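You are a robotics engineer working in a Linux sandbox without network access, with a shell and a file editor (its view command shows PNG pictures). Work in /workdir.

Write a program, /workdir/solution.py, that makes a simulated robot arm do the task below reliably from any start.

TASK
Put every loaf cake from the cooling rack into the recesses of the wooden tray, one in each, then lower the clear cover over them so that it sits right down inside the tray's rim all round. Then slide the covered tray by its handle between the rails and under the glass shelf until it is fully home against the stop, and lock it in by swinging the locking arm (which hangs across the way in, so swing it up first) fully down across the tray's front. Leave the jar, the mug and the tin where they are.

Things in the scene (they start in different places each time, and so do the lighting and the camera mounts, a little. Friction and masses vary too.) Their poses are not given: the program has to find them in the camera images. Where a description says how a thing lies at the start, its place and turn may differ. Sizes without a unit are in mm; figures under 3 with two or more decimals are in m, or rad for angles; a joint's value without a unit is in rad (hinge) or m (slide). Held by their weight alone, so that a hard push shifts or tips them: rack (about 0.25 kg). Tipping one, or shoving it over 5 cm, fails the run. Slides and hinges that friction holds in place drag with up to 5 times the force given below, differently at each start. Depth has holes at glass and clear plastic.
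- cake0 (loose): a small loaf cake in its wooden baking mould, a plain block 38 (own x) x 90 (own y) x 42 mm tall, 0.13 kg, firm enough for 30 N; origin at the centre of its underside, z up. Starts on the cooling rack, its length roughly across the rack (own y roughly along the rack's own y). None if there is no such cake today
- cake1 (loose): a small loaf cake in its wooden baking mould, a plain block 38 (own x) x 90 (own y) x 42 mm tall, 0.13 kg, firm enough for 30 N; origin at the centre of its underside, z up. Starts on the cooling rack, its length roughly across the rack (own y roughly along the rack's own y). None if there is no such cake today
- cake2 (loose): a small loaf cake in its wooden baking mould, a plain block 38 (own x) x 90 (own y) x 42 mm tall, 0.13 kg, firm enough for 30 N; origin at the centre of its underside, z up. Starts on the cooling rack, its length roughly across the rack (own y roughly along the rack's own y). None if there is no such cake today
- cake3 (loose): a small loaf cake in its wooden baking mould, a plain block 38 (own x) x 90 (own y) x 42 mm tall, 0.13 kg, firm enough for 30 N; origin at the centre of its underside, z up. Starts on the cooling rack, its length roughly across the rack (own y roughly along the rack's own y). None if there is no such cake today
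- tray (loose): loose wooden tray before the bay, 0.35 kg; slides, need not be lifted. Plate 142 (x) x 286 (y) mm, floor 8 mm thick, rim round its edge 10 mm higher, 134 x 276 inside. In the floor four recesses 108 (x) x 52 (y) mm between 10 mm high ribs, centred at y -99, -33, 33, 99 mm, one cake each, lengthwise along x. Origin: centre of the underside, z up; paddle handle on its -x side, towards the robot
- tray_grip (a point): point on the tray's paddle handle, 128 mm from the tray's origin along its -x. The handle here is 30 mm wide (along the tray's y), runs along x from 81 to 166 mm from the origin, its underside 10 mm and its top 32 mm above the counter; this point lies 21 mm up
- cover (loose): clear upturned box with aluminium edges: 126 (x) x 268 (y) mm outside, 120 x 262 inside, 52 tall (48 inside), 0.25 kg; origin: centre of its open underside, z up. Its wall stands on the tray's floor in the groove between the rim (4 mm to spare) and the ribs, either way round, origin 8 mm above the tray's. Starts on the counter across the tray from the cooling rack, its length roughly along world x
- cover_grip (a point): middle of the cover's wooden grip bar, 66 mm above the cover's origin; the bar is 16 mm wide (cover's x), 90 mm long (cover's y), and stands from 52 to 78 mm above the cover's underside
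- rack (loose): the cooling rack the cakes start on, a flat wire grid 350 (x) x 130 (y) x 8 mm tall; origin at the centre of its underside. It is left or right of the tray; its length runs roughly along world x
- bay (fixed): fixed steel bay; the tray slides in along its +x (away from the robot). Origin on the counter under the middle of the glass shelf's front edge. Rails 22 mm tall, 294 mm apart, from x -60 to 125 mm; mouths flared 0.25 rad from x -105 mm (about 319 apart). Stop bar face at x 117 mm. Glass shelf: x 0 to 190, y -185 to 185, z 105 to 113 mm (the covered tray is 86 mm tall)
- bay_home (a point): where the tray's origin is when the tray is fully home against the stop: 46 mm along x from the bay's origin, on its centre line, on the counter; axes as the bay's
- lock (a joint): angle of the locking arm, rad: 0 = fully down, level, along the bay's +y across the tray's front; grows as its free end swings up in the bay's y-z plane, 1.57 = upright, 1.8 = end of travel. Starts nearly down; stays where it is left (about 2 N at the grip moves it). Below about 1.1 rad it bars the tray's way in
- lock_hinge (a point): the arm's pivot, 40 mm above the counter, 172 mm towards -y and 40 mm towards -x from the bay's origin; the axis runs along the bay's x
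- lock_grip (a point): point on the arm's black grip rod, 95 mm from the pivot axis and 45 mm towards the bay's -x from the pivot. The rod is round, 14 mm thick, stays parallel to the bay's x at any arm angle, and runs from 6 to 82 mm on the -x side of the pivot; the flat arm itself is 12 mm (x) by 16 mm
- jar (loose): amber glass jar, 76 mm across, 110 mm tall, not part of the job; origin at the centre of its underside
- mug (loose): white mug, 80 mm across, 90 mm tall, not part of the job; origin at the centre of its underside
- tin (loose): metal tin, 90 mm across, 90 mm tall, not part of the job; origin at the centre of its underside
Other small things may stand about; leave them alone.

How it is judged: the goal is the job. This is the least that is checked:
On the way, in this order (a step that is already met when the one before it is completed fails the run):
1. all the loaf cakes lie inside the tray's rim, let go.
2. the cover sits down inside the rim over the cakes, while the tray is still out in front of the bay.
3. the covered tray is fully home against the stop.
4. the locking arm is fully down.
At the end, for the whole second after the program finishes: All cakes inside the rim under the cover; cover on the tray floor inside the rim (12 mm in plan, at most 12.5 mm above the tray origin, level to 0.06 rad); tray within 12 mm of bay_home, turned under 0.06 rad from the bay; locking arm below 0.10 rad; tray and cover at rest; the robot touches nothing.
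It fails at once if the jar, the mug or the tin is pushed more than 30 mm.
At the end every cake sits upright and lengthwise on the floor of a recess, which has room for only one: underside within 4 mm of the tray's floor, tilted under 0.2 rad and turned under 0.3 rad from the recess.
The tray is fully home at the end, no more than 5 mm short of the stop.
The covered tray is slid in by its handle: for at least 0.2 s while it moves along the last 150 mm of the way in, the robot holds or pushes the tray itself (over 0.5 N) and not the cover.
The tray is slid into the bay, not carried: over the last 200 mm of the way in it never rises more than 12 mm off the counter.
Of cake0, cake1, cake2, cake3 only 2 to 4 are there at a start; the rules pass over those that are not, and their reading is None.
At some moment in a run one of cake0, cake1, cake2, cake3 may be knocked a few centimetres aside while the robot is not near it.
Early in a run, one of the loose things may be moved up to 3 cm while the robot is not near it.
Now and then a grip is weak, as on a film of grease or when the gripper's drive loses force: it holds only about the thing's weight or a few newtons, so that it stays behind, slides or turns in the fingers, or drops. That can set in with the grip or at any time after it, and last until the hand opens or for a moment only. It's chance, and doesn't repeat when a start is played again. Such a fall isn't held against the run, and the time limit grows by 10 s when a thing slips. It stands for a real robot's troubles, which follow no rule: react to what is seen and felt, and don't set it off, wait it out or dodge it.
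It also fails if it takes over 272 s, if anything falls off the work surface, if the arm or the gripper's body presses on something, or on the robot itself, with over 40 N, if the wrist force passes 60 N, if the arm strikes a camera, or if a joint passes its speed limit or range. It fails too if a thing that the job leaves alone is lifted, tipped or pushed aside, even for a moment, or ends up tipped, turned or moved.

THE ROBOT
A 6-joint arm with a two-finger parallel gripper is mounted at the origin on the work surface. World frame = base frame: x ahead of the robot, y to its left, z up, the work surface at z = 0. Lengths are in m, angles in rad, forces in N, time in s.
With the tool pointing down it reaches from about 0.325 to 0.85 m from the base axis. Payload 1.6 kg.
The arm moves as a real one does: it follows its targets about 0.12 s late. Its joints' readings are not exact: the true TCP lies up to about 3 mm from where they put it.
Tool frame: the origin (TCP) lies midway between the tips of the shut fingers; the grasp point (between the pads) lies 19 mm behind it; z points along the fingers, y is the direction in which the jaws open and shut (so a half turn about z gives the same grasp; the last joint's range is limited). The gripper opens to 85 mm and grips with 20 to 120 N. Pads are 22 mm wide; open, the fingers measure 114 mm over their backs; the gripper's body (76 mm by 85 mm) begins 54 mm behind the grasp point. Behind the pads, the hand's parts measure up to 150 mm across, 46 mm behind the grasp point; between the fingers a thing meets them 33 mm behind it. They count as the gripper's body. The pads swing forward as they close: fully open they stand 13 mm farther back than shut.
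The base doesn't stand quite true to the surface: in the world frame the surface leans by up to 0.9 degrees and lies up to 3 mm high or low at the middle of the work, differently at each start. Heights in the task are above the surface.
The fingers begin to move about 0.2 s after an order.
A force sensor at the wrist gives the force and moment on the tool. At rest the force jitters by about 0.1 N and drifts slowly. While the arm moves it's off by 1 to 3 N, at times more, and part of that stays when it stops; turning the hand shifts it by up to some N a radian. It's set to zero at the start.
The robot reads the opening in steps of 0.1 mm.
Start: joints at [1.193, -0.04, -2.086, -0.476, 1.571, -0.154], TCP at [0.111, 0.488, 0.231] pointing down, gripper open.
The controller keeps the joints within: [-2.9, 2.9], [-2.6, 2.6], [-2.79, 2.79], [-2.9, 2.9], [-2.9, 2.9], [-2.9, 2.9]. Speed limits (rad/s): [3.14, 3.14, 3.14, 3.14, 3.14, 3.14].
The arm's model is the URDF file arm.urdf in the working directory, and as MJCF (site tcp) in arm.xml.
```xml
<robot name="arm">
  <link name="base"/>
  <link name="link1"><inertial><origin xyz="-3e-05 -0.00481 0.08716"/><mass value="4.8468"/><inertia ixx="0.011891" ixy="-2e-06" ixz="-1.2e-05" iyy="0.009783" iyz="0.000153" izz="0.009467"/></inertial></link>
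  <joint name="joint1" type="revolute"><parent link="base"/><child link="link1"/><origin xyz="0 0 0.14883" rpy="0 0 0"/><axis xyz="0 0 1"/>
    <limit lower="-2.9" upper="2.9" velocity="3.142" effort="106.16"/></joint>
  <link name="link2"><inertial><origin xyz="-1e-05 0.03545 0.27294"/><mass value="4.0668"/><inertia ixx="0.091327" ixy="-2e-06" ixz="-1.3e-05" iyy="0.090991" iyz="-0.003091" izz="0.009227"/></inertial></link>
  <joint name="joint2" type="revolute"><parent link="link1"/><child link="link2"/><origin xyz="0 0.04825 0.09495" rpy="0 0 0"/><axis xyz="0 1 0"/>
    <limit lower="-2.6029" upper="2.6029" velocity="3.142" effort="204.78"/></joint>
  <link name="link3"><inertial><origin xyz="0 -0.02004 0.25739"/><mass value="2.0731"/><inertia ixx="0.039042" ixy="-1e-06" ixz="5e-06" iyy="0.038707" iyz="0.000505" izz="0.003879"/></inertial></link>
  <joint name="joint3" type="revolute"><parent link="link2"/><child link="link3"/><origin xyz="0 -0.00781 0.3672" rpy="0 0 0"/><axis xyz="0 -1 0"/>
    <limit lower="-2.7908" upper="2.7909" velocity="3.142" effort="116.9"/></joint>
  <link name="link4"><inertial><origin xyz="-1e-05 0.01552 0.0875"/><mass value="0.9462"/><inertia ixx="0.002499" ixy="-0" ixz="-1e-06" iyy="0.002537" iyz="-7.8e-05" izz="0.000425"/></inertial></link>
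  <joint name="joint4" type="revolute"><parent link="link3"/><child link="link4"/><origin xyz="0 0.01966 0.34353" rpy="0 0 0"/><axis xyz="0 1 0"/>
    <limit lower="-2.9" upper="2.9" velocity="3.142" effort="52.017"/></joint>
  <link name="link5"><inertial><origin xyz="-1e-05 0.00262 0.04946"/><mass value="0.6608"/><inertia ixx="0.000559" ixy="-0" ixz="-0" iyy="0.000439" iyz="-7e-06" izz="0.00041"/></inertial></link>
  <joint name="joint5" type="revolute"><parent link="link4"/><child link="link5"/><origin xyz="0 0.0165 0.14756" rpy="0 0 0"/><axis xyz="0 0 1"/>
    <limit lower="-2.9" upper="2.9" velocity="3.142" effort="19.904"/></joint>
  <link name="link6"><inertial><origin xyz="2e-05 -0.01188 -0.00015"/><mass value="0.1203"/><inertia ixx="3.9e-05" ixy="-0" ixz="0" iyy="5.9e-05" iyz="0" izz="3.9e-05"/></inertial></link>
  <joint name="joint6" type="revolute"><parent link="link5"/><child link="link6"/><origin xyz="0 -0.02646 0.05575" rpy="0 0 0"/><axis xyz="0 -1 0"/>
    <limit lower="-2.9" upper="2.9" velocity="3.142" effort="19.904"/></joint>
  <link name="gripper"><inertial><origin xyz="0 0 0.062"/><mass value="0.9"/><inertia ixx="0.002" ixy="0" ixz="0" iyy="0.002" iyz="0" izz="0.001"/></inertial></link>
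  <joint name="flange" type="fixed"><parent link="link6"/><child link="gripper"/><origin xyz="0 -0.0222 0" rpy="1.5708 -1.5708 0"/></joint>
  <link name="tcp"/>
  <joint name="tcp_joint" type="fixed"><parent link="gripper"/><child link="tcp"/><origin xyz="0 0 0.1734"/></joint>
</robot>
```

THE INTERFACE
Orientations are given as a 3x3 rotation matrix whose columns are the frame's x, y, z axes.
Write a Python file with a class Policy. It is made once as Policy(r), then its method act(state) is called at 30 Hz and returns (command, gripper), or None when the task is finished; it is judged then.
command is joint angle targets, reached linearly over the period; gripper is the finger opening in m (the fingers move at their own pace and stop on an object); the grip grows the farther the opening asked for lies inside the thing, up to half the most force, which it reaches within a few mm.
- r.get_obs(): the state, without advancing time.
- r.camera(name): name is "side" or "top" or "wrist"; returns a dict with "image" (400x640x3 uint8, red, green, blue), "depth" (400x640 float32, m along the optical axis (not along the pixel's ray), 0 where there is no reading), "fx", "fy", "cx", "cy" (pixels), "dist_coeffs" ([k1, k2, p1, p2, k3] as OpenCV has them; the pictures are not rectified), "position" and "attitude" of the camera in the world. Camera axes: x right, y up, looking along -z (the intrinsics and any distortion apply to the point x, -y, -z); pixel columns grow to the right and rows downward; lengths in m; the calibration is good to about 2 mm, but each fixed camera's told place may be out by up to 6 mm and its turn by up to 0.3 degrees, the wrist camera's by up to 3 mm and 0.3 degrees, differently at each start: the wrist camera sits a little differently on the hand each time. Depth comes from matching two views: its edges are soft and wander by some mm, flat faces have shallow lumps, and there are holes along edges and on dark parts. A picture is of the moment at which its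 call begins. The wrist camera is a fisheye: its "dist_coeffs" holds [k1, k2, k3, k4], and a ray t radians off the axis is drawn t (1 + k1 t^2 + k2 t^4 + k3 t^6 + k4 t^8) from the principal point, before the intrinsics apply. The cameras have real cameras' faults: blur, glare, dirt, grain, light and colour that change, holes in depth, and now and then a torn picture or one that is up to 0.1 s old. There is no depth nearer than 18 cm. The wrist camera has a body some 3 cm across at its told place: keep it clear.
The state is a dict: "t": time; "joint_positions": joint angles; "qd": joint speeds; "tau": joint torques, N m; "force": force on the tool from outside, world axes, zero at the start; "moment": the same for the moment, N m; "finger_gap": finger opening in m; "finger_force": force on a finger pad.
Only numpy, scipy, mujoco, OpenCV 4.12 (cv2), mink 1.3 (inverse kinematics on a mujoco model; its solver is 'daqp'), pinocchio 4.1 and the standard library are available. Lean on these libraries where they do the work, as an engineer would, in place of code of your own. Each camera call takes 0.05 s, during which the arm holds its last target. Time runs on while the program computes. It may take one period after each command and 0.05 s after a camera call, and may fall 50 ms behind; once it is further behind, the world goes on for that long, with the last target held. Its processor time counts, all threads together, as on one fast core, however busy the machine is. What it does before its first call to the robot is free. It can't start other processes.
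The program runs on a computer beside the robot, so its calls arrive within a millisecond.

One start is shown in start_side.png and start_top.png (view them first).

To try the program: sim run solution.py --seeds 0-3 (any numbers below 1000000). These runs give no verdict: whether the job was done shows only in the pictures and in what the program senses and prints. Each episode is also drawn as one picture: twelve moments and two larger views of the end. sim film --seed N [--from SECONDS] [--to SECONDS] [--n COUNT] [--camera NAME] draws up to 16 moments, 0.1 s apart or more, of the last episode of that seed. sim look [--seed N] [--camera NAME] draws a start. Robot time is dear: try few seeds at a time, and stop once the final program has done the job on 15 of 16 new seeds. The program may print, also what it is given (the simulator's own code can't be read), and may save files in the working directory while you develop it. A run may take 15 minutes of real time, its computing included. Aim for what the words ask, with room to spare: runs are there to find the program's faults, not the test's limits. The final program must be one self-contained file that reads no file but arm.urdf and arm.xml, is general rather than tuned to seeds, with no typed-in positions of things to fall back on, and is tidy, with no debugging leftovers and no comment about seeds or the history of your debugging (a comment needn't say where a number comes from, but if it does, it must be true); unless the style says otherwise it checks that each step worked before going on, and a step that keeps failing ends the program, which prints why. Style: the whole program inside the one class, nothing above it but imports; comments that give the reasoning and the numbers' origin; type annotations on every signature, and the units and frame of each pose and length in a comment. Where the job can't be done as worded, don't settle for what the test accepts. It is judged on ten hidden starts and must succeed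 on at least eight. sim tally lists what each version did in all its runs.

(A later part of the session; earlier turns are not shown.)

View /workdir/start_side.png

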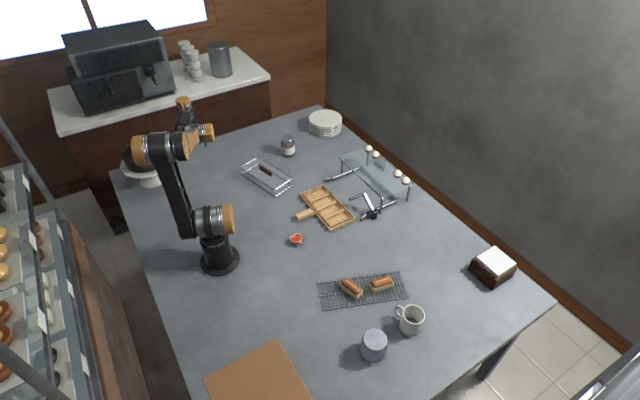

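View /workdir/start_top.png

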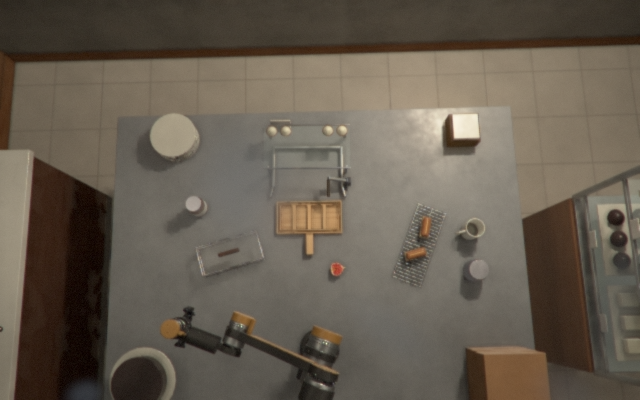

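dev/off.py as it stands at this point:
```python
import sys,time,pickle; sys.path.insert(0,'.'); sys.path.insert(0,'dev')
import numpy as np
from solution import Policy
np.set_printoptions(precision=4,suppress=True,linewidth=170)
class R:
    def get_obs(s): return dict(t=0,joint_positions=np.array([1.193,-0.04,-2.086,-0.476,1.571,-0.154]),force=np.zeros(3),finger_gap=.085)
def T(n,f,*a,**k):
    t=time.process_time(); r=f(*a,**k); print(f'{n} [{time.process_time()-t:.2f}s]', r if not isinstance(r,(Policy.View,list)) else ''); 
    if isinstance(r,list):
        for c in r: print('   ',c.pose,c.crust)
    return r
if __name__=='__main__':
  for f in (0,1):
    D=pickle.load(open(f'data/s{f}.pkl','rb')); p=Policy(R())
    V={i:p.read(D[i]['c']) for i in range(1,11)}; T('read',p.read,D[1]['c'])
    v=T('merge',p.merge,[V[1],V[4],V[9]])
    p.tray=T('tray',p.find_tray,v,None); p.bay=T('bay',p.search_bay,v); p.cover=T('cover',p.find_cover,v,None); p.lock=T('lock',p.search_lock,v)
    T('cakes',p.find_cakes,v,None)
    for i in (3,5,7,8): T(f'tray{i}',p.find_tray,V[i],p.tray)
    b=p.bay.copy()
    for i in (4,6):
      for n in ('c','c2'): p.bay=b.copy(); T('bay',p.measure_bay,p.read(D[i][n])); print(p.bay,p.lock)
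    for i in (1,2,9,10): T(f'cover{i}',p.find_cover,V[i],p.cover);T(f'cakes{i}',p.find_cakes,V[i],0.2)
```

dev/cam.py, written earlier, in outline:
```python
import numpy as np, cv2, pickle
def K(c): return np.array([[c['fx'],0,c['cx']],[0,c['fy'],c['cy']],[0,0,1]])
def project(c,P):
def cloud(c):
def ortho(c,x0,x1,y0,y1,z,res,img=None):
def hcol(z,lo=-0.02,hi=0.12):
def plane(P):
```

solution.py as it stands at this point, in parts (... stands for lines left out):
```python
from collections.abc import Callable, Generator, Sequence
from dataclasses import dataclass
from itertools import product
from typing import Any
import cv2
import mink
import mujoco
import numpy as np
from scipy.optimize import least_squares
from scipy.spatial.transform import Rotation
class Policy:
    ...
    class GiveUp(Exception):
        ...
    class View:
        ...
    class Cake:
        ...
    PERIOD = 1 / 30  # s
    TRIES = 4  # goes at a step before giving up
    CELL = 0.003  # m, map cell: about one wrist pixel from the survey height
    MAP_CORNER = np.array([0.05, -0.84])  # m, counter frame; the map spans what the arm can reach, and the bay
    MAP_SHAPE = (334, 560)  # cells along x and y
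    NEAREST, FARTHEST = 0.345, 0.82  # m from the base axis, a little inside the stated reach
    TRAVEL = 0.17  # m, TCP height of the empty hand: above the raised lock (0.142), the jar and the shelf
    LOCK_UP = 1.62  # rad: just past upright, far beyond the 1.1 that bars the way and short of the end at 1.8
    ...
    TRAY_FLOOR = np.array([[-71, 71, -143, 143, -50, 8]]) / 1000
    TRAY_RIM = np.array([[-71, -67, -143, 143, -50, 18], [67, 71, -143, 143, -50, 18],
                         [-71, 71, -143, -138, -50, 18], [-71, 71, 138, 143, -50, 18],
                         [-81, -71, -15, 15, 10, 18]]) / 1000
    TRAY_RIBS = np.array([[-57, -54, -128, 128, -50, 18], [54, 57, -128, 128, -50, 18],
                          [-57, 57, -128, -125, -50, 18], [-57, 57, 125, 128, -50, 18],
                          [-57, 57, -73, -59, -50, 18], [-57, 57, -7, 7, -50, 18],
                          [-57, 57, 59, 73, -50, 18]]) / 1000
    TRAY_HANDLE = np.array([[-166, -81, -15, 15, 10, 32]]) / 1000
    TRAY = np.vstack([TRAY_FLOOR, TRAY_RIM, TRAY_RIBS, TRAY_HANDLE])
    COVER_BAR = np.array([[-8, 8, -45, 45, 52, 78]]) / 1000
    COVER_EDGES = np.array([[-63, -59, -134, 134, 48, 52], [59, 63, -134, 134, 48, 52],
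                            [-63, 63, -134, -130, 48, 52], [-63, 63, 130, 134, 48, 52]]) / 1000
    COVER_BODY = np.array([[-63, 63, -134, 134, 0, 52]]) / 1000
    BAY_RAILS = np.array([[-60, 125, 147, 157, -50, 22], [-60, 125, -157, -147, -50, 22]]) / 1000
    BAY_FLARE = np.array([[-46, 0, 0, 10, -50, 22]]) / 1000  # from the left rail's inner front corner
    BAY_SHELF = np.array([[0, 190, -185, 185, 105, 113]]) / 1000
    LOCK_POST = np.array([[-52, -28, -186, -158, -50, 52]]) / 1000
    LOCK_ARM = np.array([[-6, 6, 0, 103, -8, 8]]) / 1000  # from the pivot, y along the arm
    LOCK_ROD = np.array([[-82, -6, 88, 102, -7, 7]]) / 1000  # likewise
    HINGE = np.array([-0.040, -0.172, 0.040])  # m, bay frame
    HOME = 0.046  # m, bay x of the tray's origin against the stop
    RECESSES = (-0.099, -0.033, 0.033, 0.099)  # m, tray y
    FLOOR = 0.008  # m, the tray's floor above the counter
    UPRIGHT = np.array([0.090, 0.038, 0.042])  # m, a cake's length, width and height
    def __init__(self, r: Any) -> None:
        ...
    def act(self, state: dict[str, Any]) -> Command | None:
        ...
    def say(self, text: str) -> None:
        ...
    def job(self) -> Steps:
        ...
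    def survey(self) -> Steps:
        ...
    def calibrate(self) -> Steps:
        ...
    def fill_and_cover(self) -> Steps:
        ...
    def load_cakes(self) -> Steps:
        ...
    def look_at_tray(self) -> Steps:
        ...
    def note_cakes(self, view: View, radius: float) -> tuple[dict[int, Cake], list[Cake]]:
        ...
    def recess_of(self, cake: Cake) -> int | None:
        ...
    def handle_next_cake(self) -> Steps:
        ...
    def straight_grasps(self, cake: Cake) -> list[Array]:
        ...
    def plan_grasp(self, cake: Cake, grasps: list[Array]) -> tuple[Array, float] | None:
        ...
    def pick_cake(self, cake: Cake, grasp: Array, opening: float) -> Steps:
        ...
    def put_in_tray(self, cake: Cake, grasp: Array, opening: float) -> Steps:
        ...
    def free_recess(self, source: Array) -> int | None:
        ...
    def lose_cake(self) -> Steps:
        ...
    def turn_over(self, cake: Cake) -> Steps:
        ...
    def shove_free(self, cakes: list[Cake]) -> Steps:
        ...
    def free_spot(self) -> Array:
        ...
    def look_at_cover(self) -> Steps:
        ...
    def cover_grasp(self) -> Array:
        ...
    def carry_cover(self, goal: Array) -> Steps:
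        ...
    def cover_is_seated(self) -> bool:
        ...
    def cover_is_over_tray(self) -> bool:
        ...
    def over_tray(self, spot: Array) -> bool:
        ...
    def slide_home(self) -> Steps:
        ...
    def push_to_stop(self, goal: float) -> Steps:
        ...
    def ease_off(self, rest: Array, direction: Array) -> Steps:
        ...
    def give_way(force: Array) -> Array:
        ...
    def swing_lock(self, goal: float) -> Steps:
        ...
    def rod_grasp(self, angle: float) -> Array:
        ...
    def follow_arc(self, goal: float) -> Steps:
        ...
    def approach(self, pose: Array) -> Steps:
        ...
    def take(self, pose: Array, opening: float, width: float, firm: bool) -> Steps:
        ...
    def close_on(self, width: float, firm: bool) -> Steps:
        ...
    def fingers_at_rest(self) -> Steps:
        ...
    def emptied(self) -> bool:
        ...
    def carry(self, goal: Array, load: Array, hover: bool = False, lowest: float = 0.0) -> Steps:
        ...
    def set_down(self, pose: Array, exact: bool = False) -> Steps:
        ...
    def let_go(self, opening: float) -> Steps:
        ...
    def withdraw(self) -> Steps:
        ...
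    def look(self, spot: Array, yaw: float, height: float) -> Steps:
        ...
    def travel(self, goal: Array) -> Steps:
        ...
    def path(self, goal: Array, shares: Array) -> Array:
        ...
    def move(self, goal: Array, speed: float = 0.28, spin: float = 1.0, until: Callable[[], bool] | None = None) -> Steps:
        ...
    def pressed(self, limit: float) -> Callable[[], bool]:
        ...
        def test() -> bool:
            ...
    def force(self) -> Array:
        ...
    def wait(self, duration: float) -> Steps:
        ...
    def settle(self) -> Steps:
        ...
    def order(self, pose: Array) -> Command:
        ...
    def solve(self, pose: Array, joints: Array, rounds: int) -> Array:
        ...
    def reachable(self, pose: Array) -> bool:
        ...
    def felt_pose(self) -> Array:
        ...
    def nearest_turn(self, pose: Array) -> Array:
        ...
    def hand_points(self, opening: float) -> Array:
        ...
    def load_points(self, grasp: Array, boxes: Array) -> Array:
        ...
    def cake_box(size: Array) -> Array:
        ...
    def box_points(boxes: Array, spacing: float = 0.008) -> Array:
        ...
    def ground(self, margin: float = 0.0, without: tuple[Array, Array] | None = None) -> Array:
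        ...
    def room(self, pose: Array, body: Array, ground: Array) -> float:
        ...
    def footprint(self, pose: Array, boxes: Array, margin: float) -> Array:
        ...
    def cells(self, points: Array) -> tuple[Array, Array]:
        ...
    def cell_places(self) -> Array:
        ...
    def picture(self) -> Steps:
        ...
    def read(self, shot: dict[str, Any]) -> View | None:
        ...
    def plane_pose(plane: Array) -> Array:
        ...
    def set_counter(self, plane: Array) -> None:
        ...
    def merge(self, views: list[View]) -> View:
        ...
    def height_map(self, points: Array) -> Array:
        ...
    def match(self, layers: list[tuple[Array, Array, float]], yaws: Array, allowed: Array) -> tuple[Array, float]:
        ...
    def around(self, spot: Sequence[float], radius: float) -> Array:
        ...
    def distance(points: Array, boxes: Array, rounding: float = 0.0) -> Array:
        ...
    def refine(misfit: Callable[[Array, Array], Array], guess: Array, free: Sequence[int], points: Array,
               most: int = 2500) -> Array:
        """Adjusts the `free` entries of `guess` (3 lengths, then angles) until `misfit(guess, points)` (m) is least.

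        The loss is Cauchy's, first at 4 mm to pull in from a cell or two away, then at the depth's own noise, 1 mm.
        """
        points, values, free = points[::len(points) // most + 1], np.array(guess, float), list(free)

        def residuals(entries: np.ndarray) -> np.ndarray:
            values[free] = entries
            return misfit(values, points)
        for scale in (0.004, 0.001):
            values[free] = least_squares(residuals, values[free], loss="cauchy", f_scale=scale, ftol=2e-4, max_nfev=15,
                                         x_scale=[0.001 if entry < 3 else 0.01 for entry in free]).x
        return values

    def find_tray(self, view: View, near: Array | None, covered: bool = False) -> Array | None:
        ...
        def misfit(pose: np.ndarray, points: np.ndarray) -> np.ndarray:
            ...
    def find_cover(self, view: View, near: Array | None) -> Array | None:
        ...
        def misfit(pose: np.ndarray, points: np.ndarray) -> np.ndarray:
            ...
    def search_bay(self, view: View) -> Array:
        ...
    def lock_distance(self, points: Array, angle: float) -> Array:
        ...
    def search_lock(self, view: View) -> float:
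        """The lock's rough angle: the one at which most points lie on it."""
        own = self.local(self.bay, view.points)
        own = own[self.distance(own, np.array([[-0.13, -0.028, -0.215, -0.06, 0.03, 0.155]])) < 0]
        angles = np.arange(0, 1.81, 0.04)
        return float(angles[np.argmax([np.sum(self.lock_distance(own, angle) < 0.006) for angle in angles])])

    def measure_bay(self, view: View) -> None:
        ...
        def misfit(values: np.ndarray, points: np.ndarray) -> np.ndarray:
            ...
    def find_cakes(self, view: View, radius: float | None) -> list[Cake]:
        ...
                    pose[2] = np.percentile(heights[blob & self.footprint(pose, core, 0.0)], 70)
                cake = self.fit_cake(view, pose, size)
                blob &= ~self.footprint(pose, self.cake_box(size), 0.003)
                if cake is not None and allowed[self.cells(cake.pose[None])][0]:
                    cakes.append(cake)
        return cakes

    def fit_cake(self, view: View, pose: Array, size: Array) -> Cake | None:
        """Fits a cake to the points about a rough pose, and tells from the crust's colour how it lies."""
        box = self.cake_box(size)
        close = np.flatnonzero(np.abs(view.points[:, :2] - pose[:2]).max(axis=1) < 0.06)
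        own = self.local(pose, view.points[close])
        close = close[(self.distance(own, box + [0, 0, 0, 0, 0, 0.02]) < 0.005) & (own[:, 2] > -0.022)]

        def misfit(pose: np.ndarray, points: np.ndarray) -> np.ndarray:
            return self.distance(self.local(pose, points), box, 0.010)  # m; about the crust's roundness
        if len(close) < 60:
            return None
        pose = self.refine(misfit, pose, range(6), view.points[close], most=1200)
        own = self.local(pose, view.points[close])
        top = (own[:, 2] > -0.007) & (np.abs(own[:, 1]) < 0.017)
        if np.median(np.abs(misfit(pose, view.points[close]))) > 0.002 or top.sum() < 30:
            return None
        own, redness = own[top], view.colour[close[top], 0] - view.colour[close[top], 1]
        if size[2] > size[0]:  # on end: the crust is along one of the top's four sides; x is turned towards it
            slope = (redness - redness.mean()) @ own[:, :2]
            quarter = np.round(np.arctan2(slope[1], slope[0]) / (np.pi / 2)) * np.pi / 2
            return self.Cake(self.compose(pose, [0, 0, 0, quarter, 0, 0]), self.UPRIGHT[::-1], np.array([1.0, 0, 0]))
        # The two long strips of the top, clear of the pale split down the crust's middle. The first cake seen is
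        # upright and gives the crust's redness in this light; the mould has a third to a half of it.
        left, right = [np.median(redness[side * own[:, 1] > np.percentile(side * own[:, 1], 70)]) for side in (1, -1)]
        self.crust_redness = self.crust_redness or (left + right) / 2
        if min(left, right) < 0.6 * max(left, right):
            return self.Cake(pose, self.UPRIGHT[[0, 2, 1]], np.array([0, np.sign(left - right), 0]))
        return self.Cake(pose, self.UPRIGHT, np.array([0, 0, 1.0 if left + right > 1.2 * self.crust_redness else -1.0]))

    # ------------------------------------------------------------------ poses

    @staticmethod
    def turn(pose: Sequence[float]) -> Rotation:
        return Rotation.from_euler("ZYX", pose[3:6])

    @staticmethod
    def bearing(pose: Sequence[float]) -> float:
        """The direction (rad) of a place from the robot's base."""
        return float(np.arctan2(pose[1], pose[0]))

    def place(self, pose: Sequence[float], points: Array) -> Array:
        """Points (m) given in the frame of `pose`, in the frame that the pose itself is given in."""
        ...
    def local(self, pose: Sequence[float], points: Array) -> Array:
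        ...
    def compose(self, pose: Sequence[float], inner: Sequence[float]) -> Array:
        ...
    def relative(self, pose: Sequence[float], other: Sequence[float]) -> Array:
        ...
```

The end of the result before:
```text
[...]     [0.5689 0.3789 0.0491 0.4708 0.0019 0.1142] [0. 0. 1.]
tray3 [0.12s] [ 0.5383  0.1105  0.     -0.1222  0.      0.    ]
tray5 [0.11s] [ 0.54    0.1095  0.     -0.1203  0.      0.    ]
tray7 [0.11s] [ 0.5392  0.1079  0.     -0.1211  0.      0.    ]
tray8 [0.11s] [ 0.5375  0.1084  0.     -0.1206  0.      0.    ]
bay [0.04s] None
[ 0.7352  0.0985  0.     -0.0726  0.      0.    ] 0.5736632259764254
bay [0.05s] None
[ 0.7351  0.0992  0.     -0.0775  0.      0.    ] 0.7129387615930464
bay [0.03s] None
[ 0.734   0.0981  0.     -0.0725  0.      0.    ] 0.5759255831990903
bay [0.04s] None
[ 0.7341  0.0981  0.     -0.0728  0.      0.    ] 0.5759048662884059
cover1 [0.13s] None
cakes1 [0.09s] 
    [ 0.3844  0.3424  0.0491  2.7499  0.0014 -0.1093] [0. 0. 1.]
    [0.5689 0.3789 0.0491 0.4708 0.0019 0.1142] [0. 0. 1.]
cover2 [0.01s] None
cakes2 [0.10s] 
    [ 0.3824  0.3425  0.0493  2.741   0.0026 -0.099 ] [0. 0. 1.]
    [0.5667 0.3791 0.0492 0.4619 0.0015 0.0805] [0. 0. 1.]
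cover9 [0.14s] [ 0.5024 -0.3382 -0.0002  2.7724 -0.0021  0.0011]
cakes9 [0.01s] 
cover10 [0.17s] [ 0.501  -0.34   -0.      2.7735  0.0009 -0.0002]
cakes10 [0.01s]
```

```bash
cd /workdir; cat > dev/t2.py <<'E'
from off import *
import cv2
from cam import hcol
def show(L,x0,x1,y0,y1,res,hi,ax=(0,1),f=3):
    i=((x1-L[:,ax[0]])/res).astype(int); j=((y1-L[:,ax[1]])/res).astype(int); H=np.full((round((x1-x0)/res),round((y1-y0)/res)),-1,np.float32)
    ok=(i>=0)&(j>=0)&(i<H.shape[0])&(j<H.shape[1]); np.maximum.at(H,(i[ok],j[ok]),L[ok,2]); H[H==-1]=np.nan; return cv2.resize(hcol(H,-0.005,hi),None,fx=f,fy=f,interpolation=0)
acc=[];cs=[]
for f in (0,1):
    D=pickle.load(open(f'data/s{f}.pkl','rb')); p=Policy(R())
    V={i:p.read(D[i]['c']) for i in range(1,11)}
    v=p.merge([V[1],V[4],V[9]]); p.tray=p.find_tray(v,None); p.bay=p.search_bay(v); b=p.bay.copy()
    if f==1:
        w=p.read(D[4]['c2']); print(p.search_lock(w)); o=p.local(p.bay,w.points); o=o[p.distance(o,np.array([[-0.13,-0.028,-0.215,-0.06,0.03,0.155]]))<0]; print([int(np.sum(p.lock_distance(o,a)<0.006)) for a in np.arange(0.3,0.9,0.04)])
        bad=p.local(p.bay,w.points)
    for n in ('c','c2'):
        w=p.read(D[6][n]); p.measure_bay(w); acc.append(p.local(p.bay,w.points))
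    w=V[10] if f==0 else V[2]
    for c in p.find_cakes(w,0.2):
        L=p.local(c.pose*[1,1,1,1,0,0],w.points); L=L[(abs(L[:,0])<0.035)&(abs(L[:,1])<0.03)]; cs.append(L)
A=np.vstack(acc)
im=np.vstack([show(A,-0.14,0.05,-0.21,0.21,0.001,0.12),show(bad,-0.14,0.05,-0.21,0.21,0.002,0.12,f=6)])
s=np.zeros((300,1260,3),np.uint8)
for k,L in enumerate(cs):
    for y,z in L[:,1:]: cv2.circle(s,(int(105+210*k+y*4000),int(20-z*4000)),0,(255,255,255))
    cv2.rectangle(s,(105+210*k-76,20),(105+210*k+76,20+168),(0,0,255))
cv2.imwrite('m.png',np.vstack([im,s]))
S=A[(A[:,2]>0.105)&(abs(A[:,0])<0.02)&(abs(A[:,1])<0.1)]; print('shelf edge',np.percentile(S,[10,50,90],axis=0))
S=A[(A[:,2]>0.06)&(A[:,2]<0.09)&(abs(A[:,0]+0.04)<0.02)&(abs(A[:,1]+0.13)<0.02)]; print('arm',np.percentile(S,[5,50,95],axis=0))
S=A[(A[:,2]>0.07)&(abs(A[:,0]+0.09)<0.04)&(abs(A[:,1]+0.09)<0.02)]; print('rod',np.percentile(S,[1,50,95],axis=0))
S=A[(A[:,2]>0.04)&(abs(A[:,0]+0.04)<0.03)&(A[:,1]<-0.16)]; print('post',np.percentile(S,[3,50,97],axis=0))
S=A[(A[:,0]>-0.03)&(A[:,0]<0.02)&(A[:,2]>0.02)&(A[:,2]<0.025)]; print(np.histogram(S[:,1]*1e3,np.arange(140,165))[0],np.histogram(-S[:,1]*1e3,np.arange(140,165))[0])
E
OMP_NUM_THREADS=1 python dev/t2.py
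```

View /workdir/m.png

```text
0.52
[128, 145, 168, 209, 262, 418, 536, 532, 526, 506, 471, 406, 277, 230, 201, 179]
shelf edge [[-0.0008 -0.089   0.1067]
 [ 0.0004 -0.0376  0.1122]
 [ 0.003   0.0539  0.1133]]
arm [[-0.044  -0.1469  0.0628]
 [-0.0384 -0.1273  0.0733]
 [-0.0324 -0.1117  0.0879]]
rod [[-0.1201 -0.0989  0.0748]
 [-0.083  -0.0885  0.0934]
 [-0.0532 -0.0799  0.0991]]
post [[-0.0673 -0.6364  0.0421]
 [-0.0423 -0.1828  0.0505]
 [-0.0238 -0.1621  0.0849]]
[ 0  0  0  0  1  9 26 48 39 32 41 33 42 35 33 20 29 17  1  2  3  4  9  2] [ 0  0  0  0  0  1 25 58 48 48 51 43 53 47 48 34 19  4  3  0  0  2  4  5]
```

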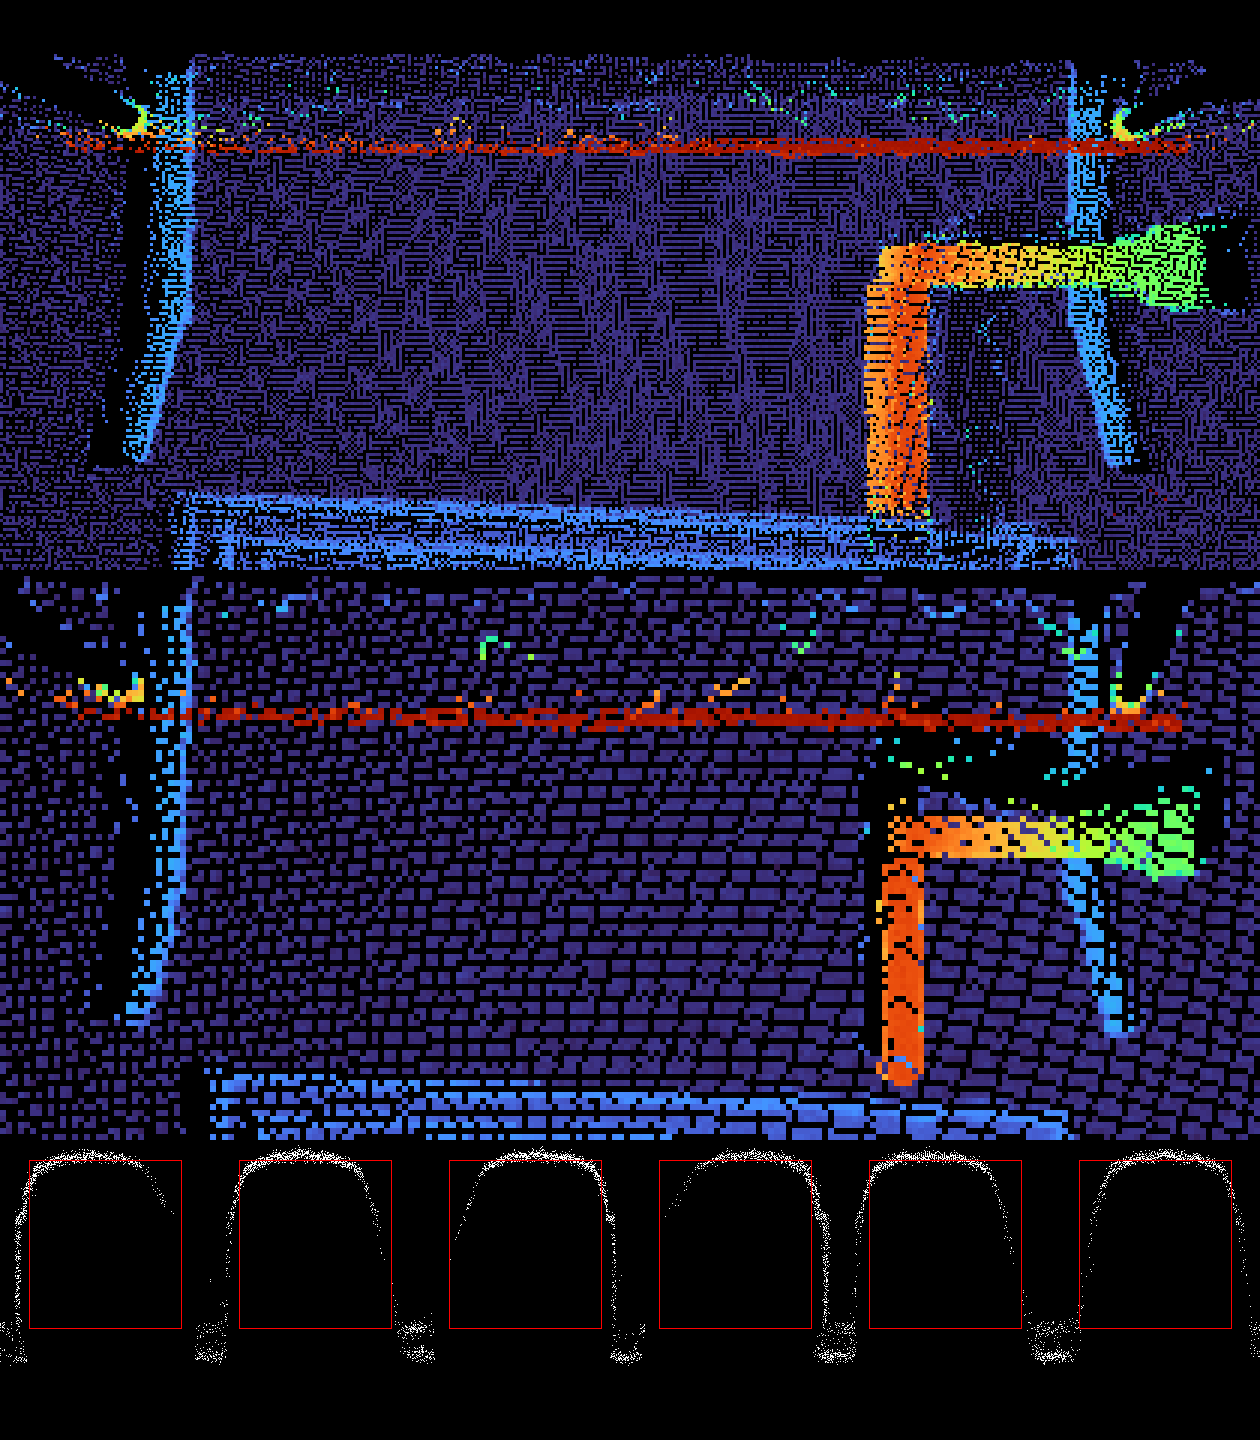

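```bash
cd /workdir; python - <<'E'
s=open('solution.py').read()
def rep(a,b):
    global s
    assert s.count(a)==1,(s.count(a),a); s=s.replace(a,b)
rep('''        points, values, free = points[::len(points) // most + 1], np.array(guess, float), list(free)

        def residuals(entries: np.ndarray) -> np.ndarray:
            values[free] = entries
            return misfit(values, points)
        for scale in (0.004, 0.001):
            values[free] = least_squares(residuals, values[free], loss="cauchy", f_scale=scale, ftol=2e-4, max_nfev=15,
                                         x_scale=[0.001 if entry < 3 else 0.01 for entry in free]).x
        return values
''','''        points, values = points[::len(points) // most + 1], np.array(guess, float)
        # The solver's first step is one unit long, so units of 2 mm and 0.02 rad keep it from leaping a thin part.
        units = np.diag(np.where(np.arange(len(values)) < 3, 0.002, 0.02))[list(free)]

        def residuals(change: np.ndarray) -> np.ndarray:
            return misfit(values + change @ units, points)
        for scale in (0.004, 0.001):
            fit = least_squares(residuals, np.zeros(len(units)), loss="cauchy", f_scale=scale, ftol=2e-4, max_nfev=15)
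            values = values + fit.x @ units
        return values
''')
rep('''        angles = np.arange(0, 1.81, 0.04)
        return float(angles[np.argmax([np.sum(self.lock_distance(own, angle) < 0.006) for angle in angles])])''',
'''        angles = np.arange(0, 1.81, 0.02)
        counts = [np.sum(np.abs(self.lock_distance(own, angle)) < 0.003) for angle in angles]
        return float(angles[np.argmax(counts)])''')
a=s.index('    def fit_cake('); b=s.index('    # ------------------------------------------------------------------ poses')
s=s[:a]+'''    def fit_cake(self, view: View, pose: Array, size: Array) -> Cake | None:
        """Tells from the crust's colour how the cake at a rough pose lies, and fits its pose; None if it is no cake."""
        close = np.flatnonzero(np.abs(view.points[:, :2] - pose[:2]).max(axis=1) < 0.06)
        own = self.local(pose, view.points[close])
        about = self.distance(own, self.cake_box(size) + [0, 0, 0, 0, 0.012, 0.02]) < 0.005
        close, own = close[about], own[about]
        top = (own[:, 2] > -0.010) & view.solid[close]
        if top.sum() < 30:
            return None
        own, redness = own[top], view.colour[close[top], 0] - view.colour[close[top], 1]
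        if size[2] > size[0]:  # on end: the crust is along one of the top's four sides, and x is turned towards it
            slope = (redness - redness.mean()) @ own[:, :2]
            pose = self.compose(pose, [0, 0, 0, np.round(np.arctan2(slope[1], slope[0]) / (np.pi / 2)) * np.pi / 2, 0, 0])
            size, crust = self.UPRIGHT[::-1][[0, 1, 2]], [1, 0, 0]
        else:
            # The two long strips of the top, clear of the pale split down the crust's middle. The first cake seen is
            # upright and gives the crust's redness in this light; the mould has a third to a half of it.
            left, right = [np.median(redness[y > np.percentile(y, 70)]) for y in (own[:, 1], -own[:, 1])]
            self.crust_redness = self.crust_redness or (left + right) / 2
            if min(left, right) < 0.6 * max(left, right):
                size, crust = self.UPRIGHT[[0, 2, 1]], [0, np.sign(left - right), 0]
            else:
                crust = [0, 0, 1 if left + right > 1.2 * self.crust_redness else -1]
        # The mould is the whole block less the 14 mm on the crust's side; the crust is 2 mm slimmer, and rounded.
        whole, sides = self.cake_box(size), np.repeat(crust, 2)
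        mould = whole - 0.014 * sides * (sides == [-1, 1] * 3)
        dome = whole - 0.002 * np.array([-1, 1] * 3) * (sides == 0)

        def misfit(pose: np.ndarray, points: np.ndarray) -> np.ndarray:
            own = self.local(pose, points)
            return np.minimum(self.distance(own, mould), self.distance(own, dome, 0.011))
        pose = self.refine(misfit, pose, range(6), view.points[close], most=1200)
        if np.median(np.abs(misfit(pose, view.points[close]))) > 0.002:
            return None
        return self.Cake(pose, size, np.array(crust, float))

'''+s[b:]
rep("self.UPRIGHT[::-1][[0, 1, 2]]","self.UPRIGHT[[2, 1, 0]]")
rep("BAY_SHELF = np.array([[0, 190,","BAY_SHELF = np.array([[-1, 190,")
open('solution.py','w').write(s)
E
OMP_NUM_THREADS=1 python dev/off.py | grep -v -e tray -e cover
cat > dev/wrap.txt <<'E'


import pickle as _pk, os as _os, time as _tm
_Base = Policy
class _Rec:
    def __init__(s, r, owner): s.r = r; s.o = owner
    def get_obs(s): return s.r.get_obs()
    def camera(s, n):
        c = s.r.camera(n); o = s.o
        o._shots.append(dict(c=dict(c, depth=c['depth'].astype(np.float32)), t=o.state['t'], hand=o.hand.copy(), counter=o.counter.copy(), mount=o.mount_error.copy(), tray=o.tray, bay=o.bay, cover=o.cover, lock=o.lock, red=o.crust_redness))
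        return c
class Policy(_Base):
    def __init__(s, r):
        np.set_printoptions(precision=4, suppress=True, linewidth=170)
        s._shots = []; s._log = []; s._ev = []
        super().__init__(_Rec(r, s))
    def dbg(s, *a):
        if VERBOSE: print(f"{s.state['t']:6.1f}     .", *a)
    def act(s, st):
        try: out = super().act(st)
        except Exception:
            import traceback; print(traceback.format_exc()); out = None
        s._log.append(np.r_[st['t'], st['force'], st['finger_gap'], st['finger_force'], s.opening, s.hand, s.felt_pose(), st['moment']])
        if out is None or (len(s._log) % 900 == 0 and False):
            _pk.dump(dict(shots=s._shots, log=np.array(s._log)), open(f'/workdir/data/run_{TAG}.pkl', 'wb'))
        return out
    def find_tray(s, *a, **k):
        r = super().find_tray(*a, **k); s.dbg('tray', r); return r
    def find_cover(s, *a, **k):
        r = super().find_cover(*a, **k); s.dbg('cover', r); return r
    def measure_bay(s, v):
        super().measure_bay(v); s.dbg('bay', s.bay, round(s.lock, 3))
    def find_cakes(s, *a, **k):
        r = super().find_cakes(*a, **k)
        for c in r: s.dbg('  cake', c.pose, c.crust, s.recess_of(c), s.relative(s.tray, c.pose)[:4] if s.recess_of(c) is not None else '')
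        return r
    def close_on(s, *a, **k):
        r = yield from super().close_on(*a, **k); s.dbg('grip', s.state['finger_gap'], round(s.state['finger_force'], 1), round(s.opening, 4)); return r
    def set_down(s, pose, *a, **k):
        r = yield from super().set_down(pose, *a, **k); s.dbg('down', (s.felt_pose() - pose)[:3] * 1000, s.force().round(1)); return r
    def calibrate(s):
        yield from super().calibrate(); s.dbg('calib', s.mount_error, s.counter)
E
cat > dev/go.sh <<'E'
#!/bin/bash
# usage: go.sh seed [verbose] [extra file]
cd /workdir
( cat solution.py; echo "TAG='$1'; VERBOSE=${2:-1}"; cat dev/wrap.txt; [ -n "$3" ] && cat $3 ) > dev/d_$1.py
sim run dev/d_$1.py --seeds $1
E
chmod +x dev/go.sh
```

```text
read [0.03s] 
merge [0.04s] 
bay [0.34s] [ 0.7565 -0.0015  0.      0.0563  0.      0.    ]
lock [0.01s] 0.42
cakes [0.19s] 
    [ 0.3452 -0.3148  0.0499  1.7142 -0.0042 -0.015 ] [0. 0. 1.]
    [ 0.4469 -0.3047  0.0498  1.1582  0.0056 -0.0039] [0. 0. 1.]
    [ 0.528  -0.2896  0.0499  1.6648 -0.0017 -0.0026] [0. 0. 1.]
    [ 0.6146 -0.2843  0.0498  1.6988 -0.0007 -0.006 ] [0. 0. 1.]
bay [0.05s] None
[0.7576 0.0002 0.     0.0664 0.     0.    ] 0.44118308945785756
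bay [0.05s] None
[0.7577 0.0003 0.     0.0664 0.     0.    ] 0.4420626145328797
bay [0.05s] None
[0.7565 0.0001 0.     0.069  0.     0.    ] 0.4410056228435287
bay [0.06s] None
[0.7565 0.0003 0.     0.068  0.     0.    ] 0.4411439268888421
cakes1 [0.01s] 
cakes2 [0.01s] 
cakes9 [0.18s] 
    [ 0.3452 -0.3148  0.0499  1.7142 -0.0042 -0.015 ] [0. 0. 1.]
    [ 0.4469 -0.3047  0.0498  1.1582  0.0056 -0.0039] [0. 0. 1.]
    [ 0.528  -0.2896  0.0499  1.6648 -0.0017 -0.0026] [0. 0. 1.]
    [ 0.6149 -0.285   0.0498  1.6986 -0.0028 -0.0011] [0. 0. 1.]
cakes10 [0.19s] 
    [ 0.3456 -0.3159  0.05    1.72    0.0078  0.0064] [0. 0. 1.]
    [ 0.4472 -0.3071  0.0499  1.148   0.0058  0.011 ] [0. 0. 1.]
    [ 0.5283 -0.2914  0.05    1.6659  0.0022 -0.0027] [0. 0. 1.]
    [ 0.615  -0.2872  0.0498  1.7024 -0.001   0.0072] [0. 0. 1.]
read [0.02s] 
merge [0.03s] 
bay [0.38s] [ 0.7355  0.0975  0.     -0.0684  0.      0.    ]
lock [0.01s] 0.56
cakes [0.11s] 
    [0.3873 0.3452 0.0498 2.746  0.0025 0.0118] [0. 0. 1.]
    [0.5658 0.3811 0.0498 0.4733 0.0026 0.0029] [0. 0. 1.]
bay [0.05s] None
[ 0.7362  0.0984  0.     -0.0727  0.      0.    ] 0.5741210683301141
bay [0.06s] None
[ 0.7362  0.0987  0.     -0.0741  0.      0.    ] 0.5781218930972091
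bay [0.04s] None
[ 0.735   0.098   0.     -0.0738  0.      0.    ] 0.5750885745833224
bay [0.05s] None
[ 0.735   0.098   0.     -0.0735  0.      0.    ] 0.5763730444885166
cakes1 [0.10s] 
    [0.3873 0.3452 0.0498 2.746  0.0025 0.0118] [0. 0. 1.]
    [0.5658 0.3811 0.0498 0.4733 0.0026 0.0029] [0. 0. 1.]
cakes2 [0.10s] 
    [ 0.3853  0.3447  0.0499  2.7406  0.0007 -0.006 ] [0. 0. 1.]
    [ 0.5637  0.3809  0.0498  0.46   -0.0009 -0.005 ] [0. 0. 1.]
cakes9 [0.01s] 
cakes10 [0.01s]
```

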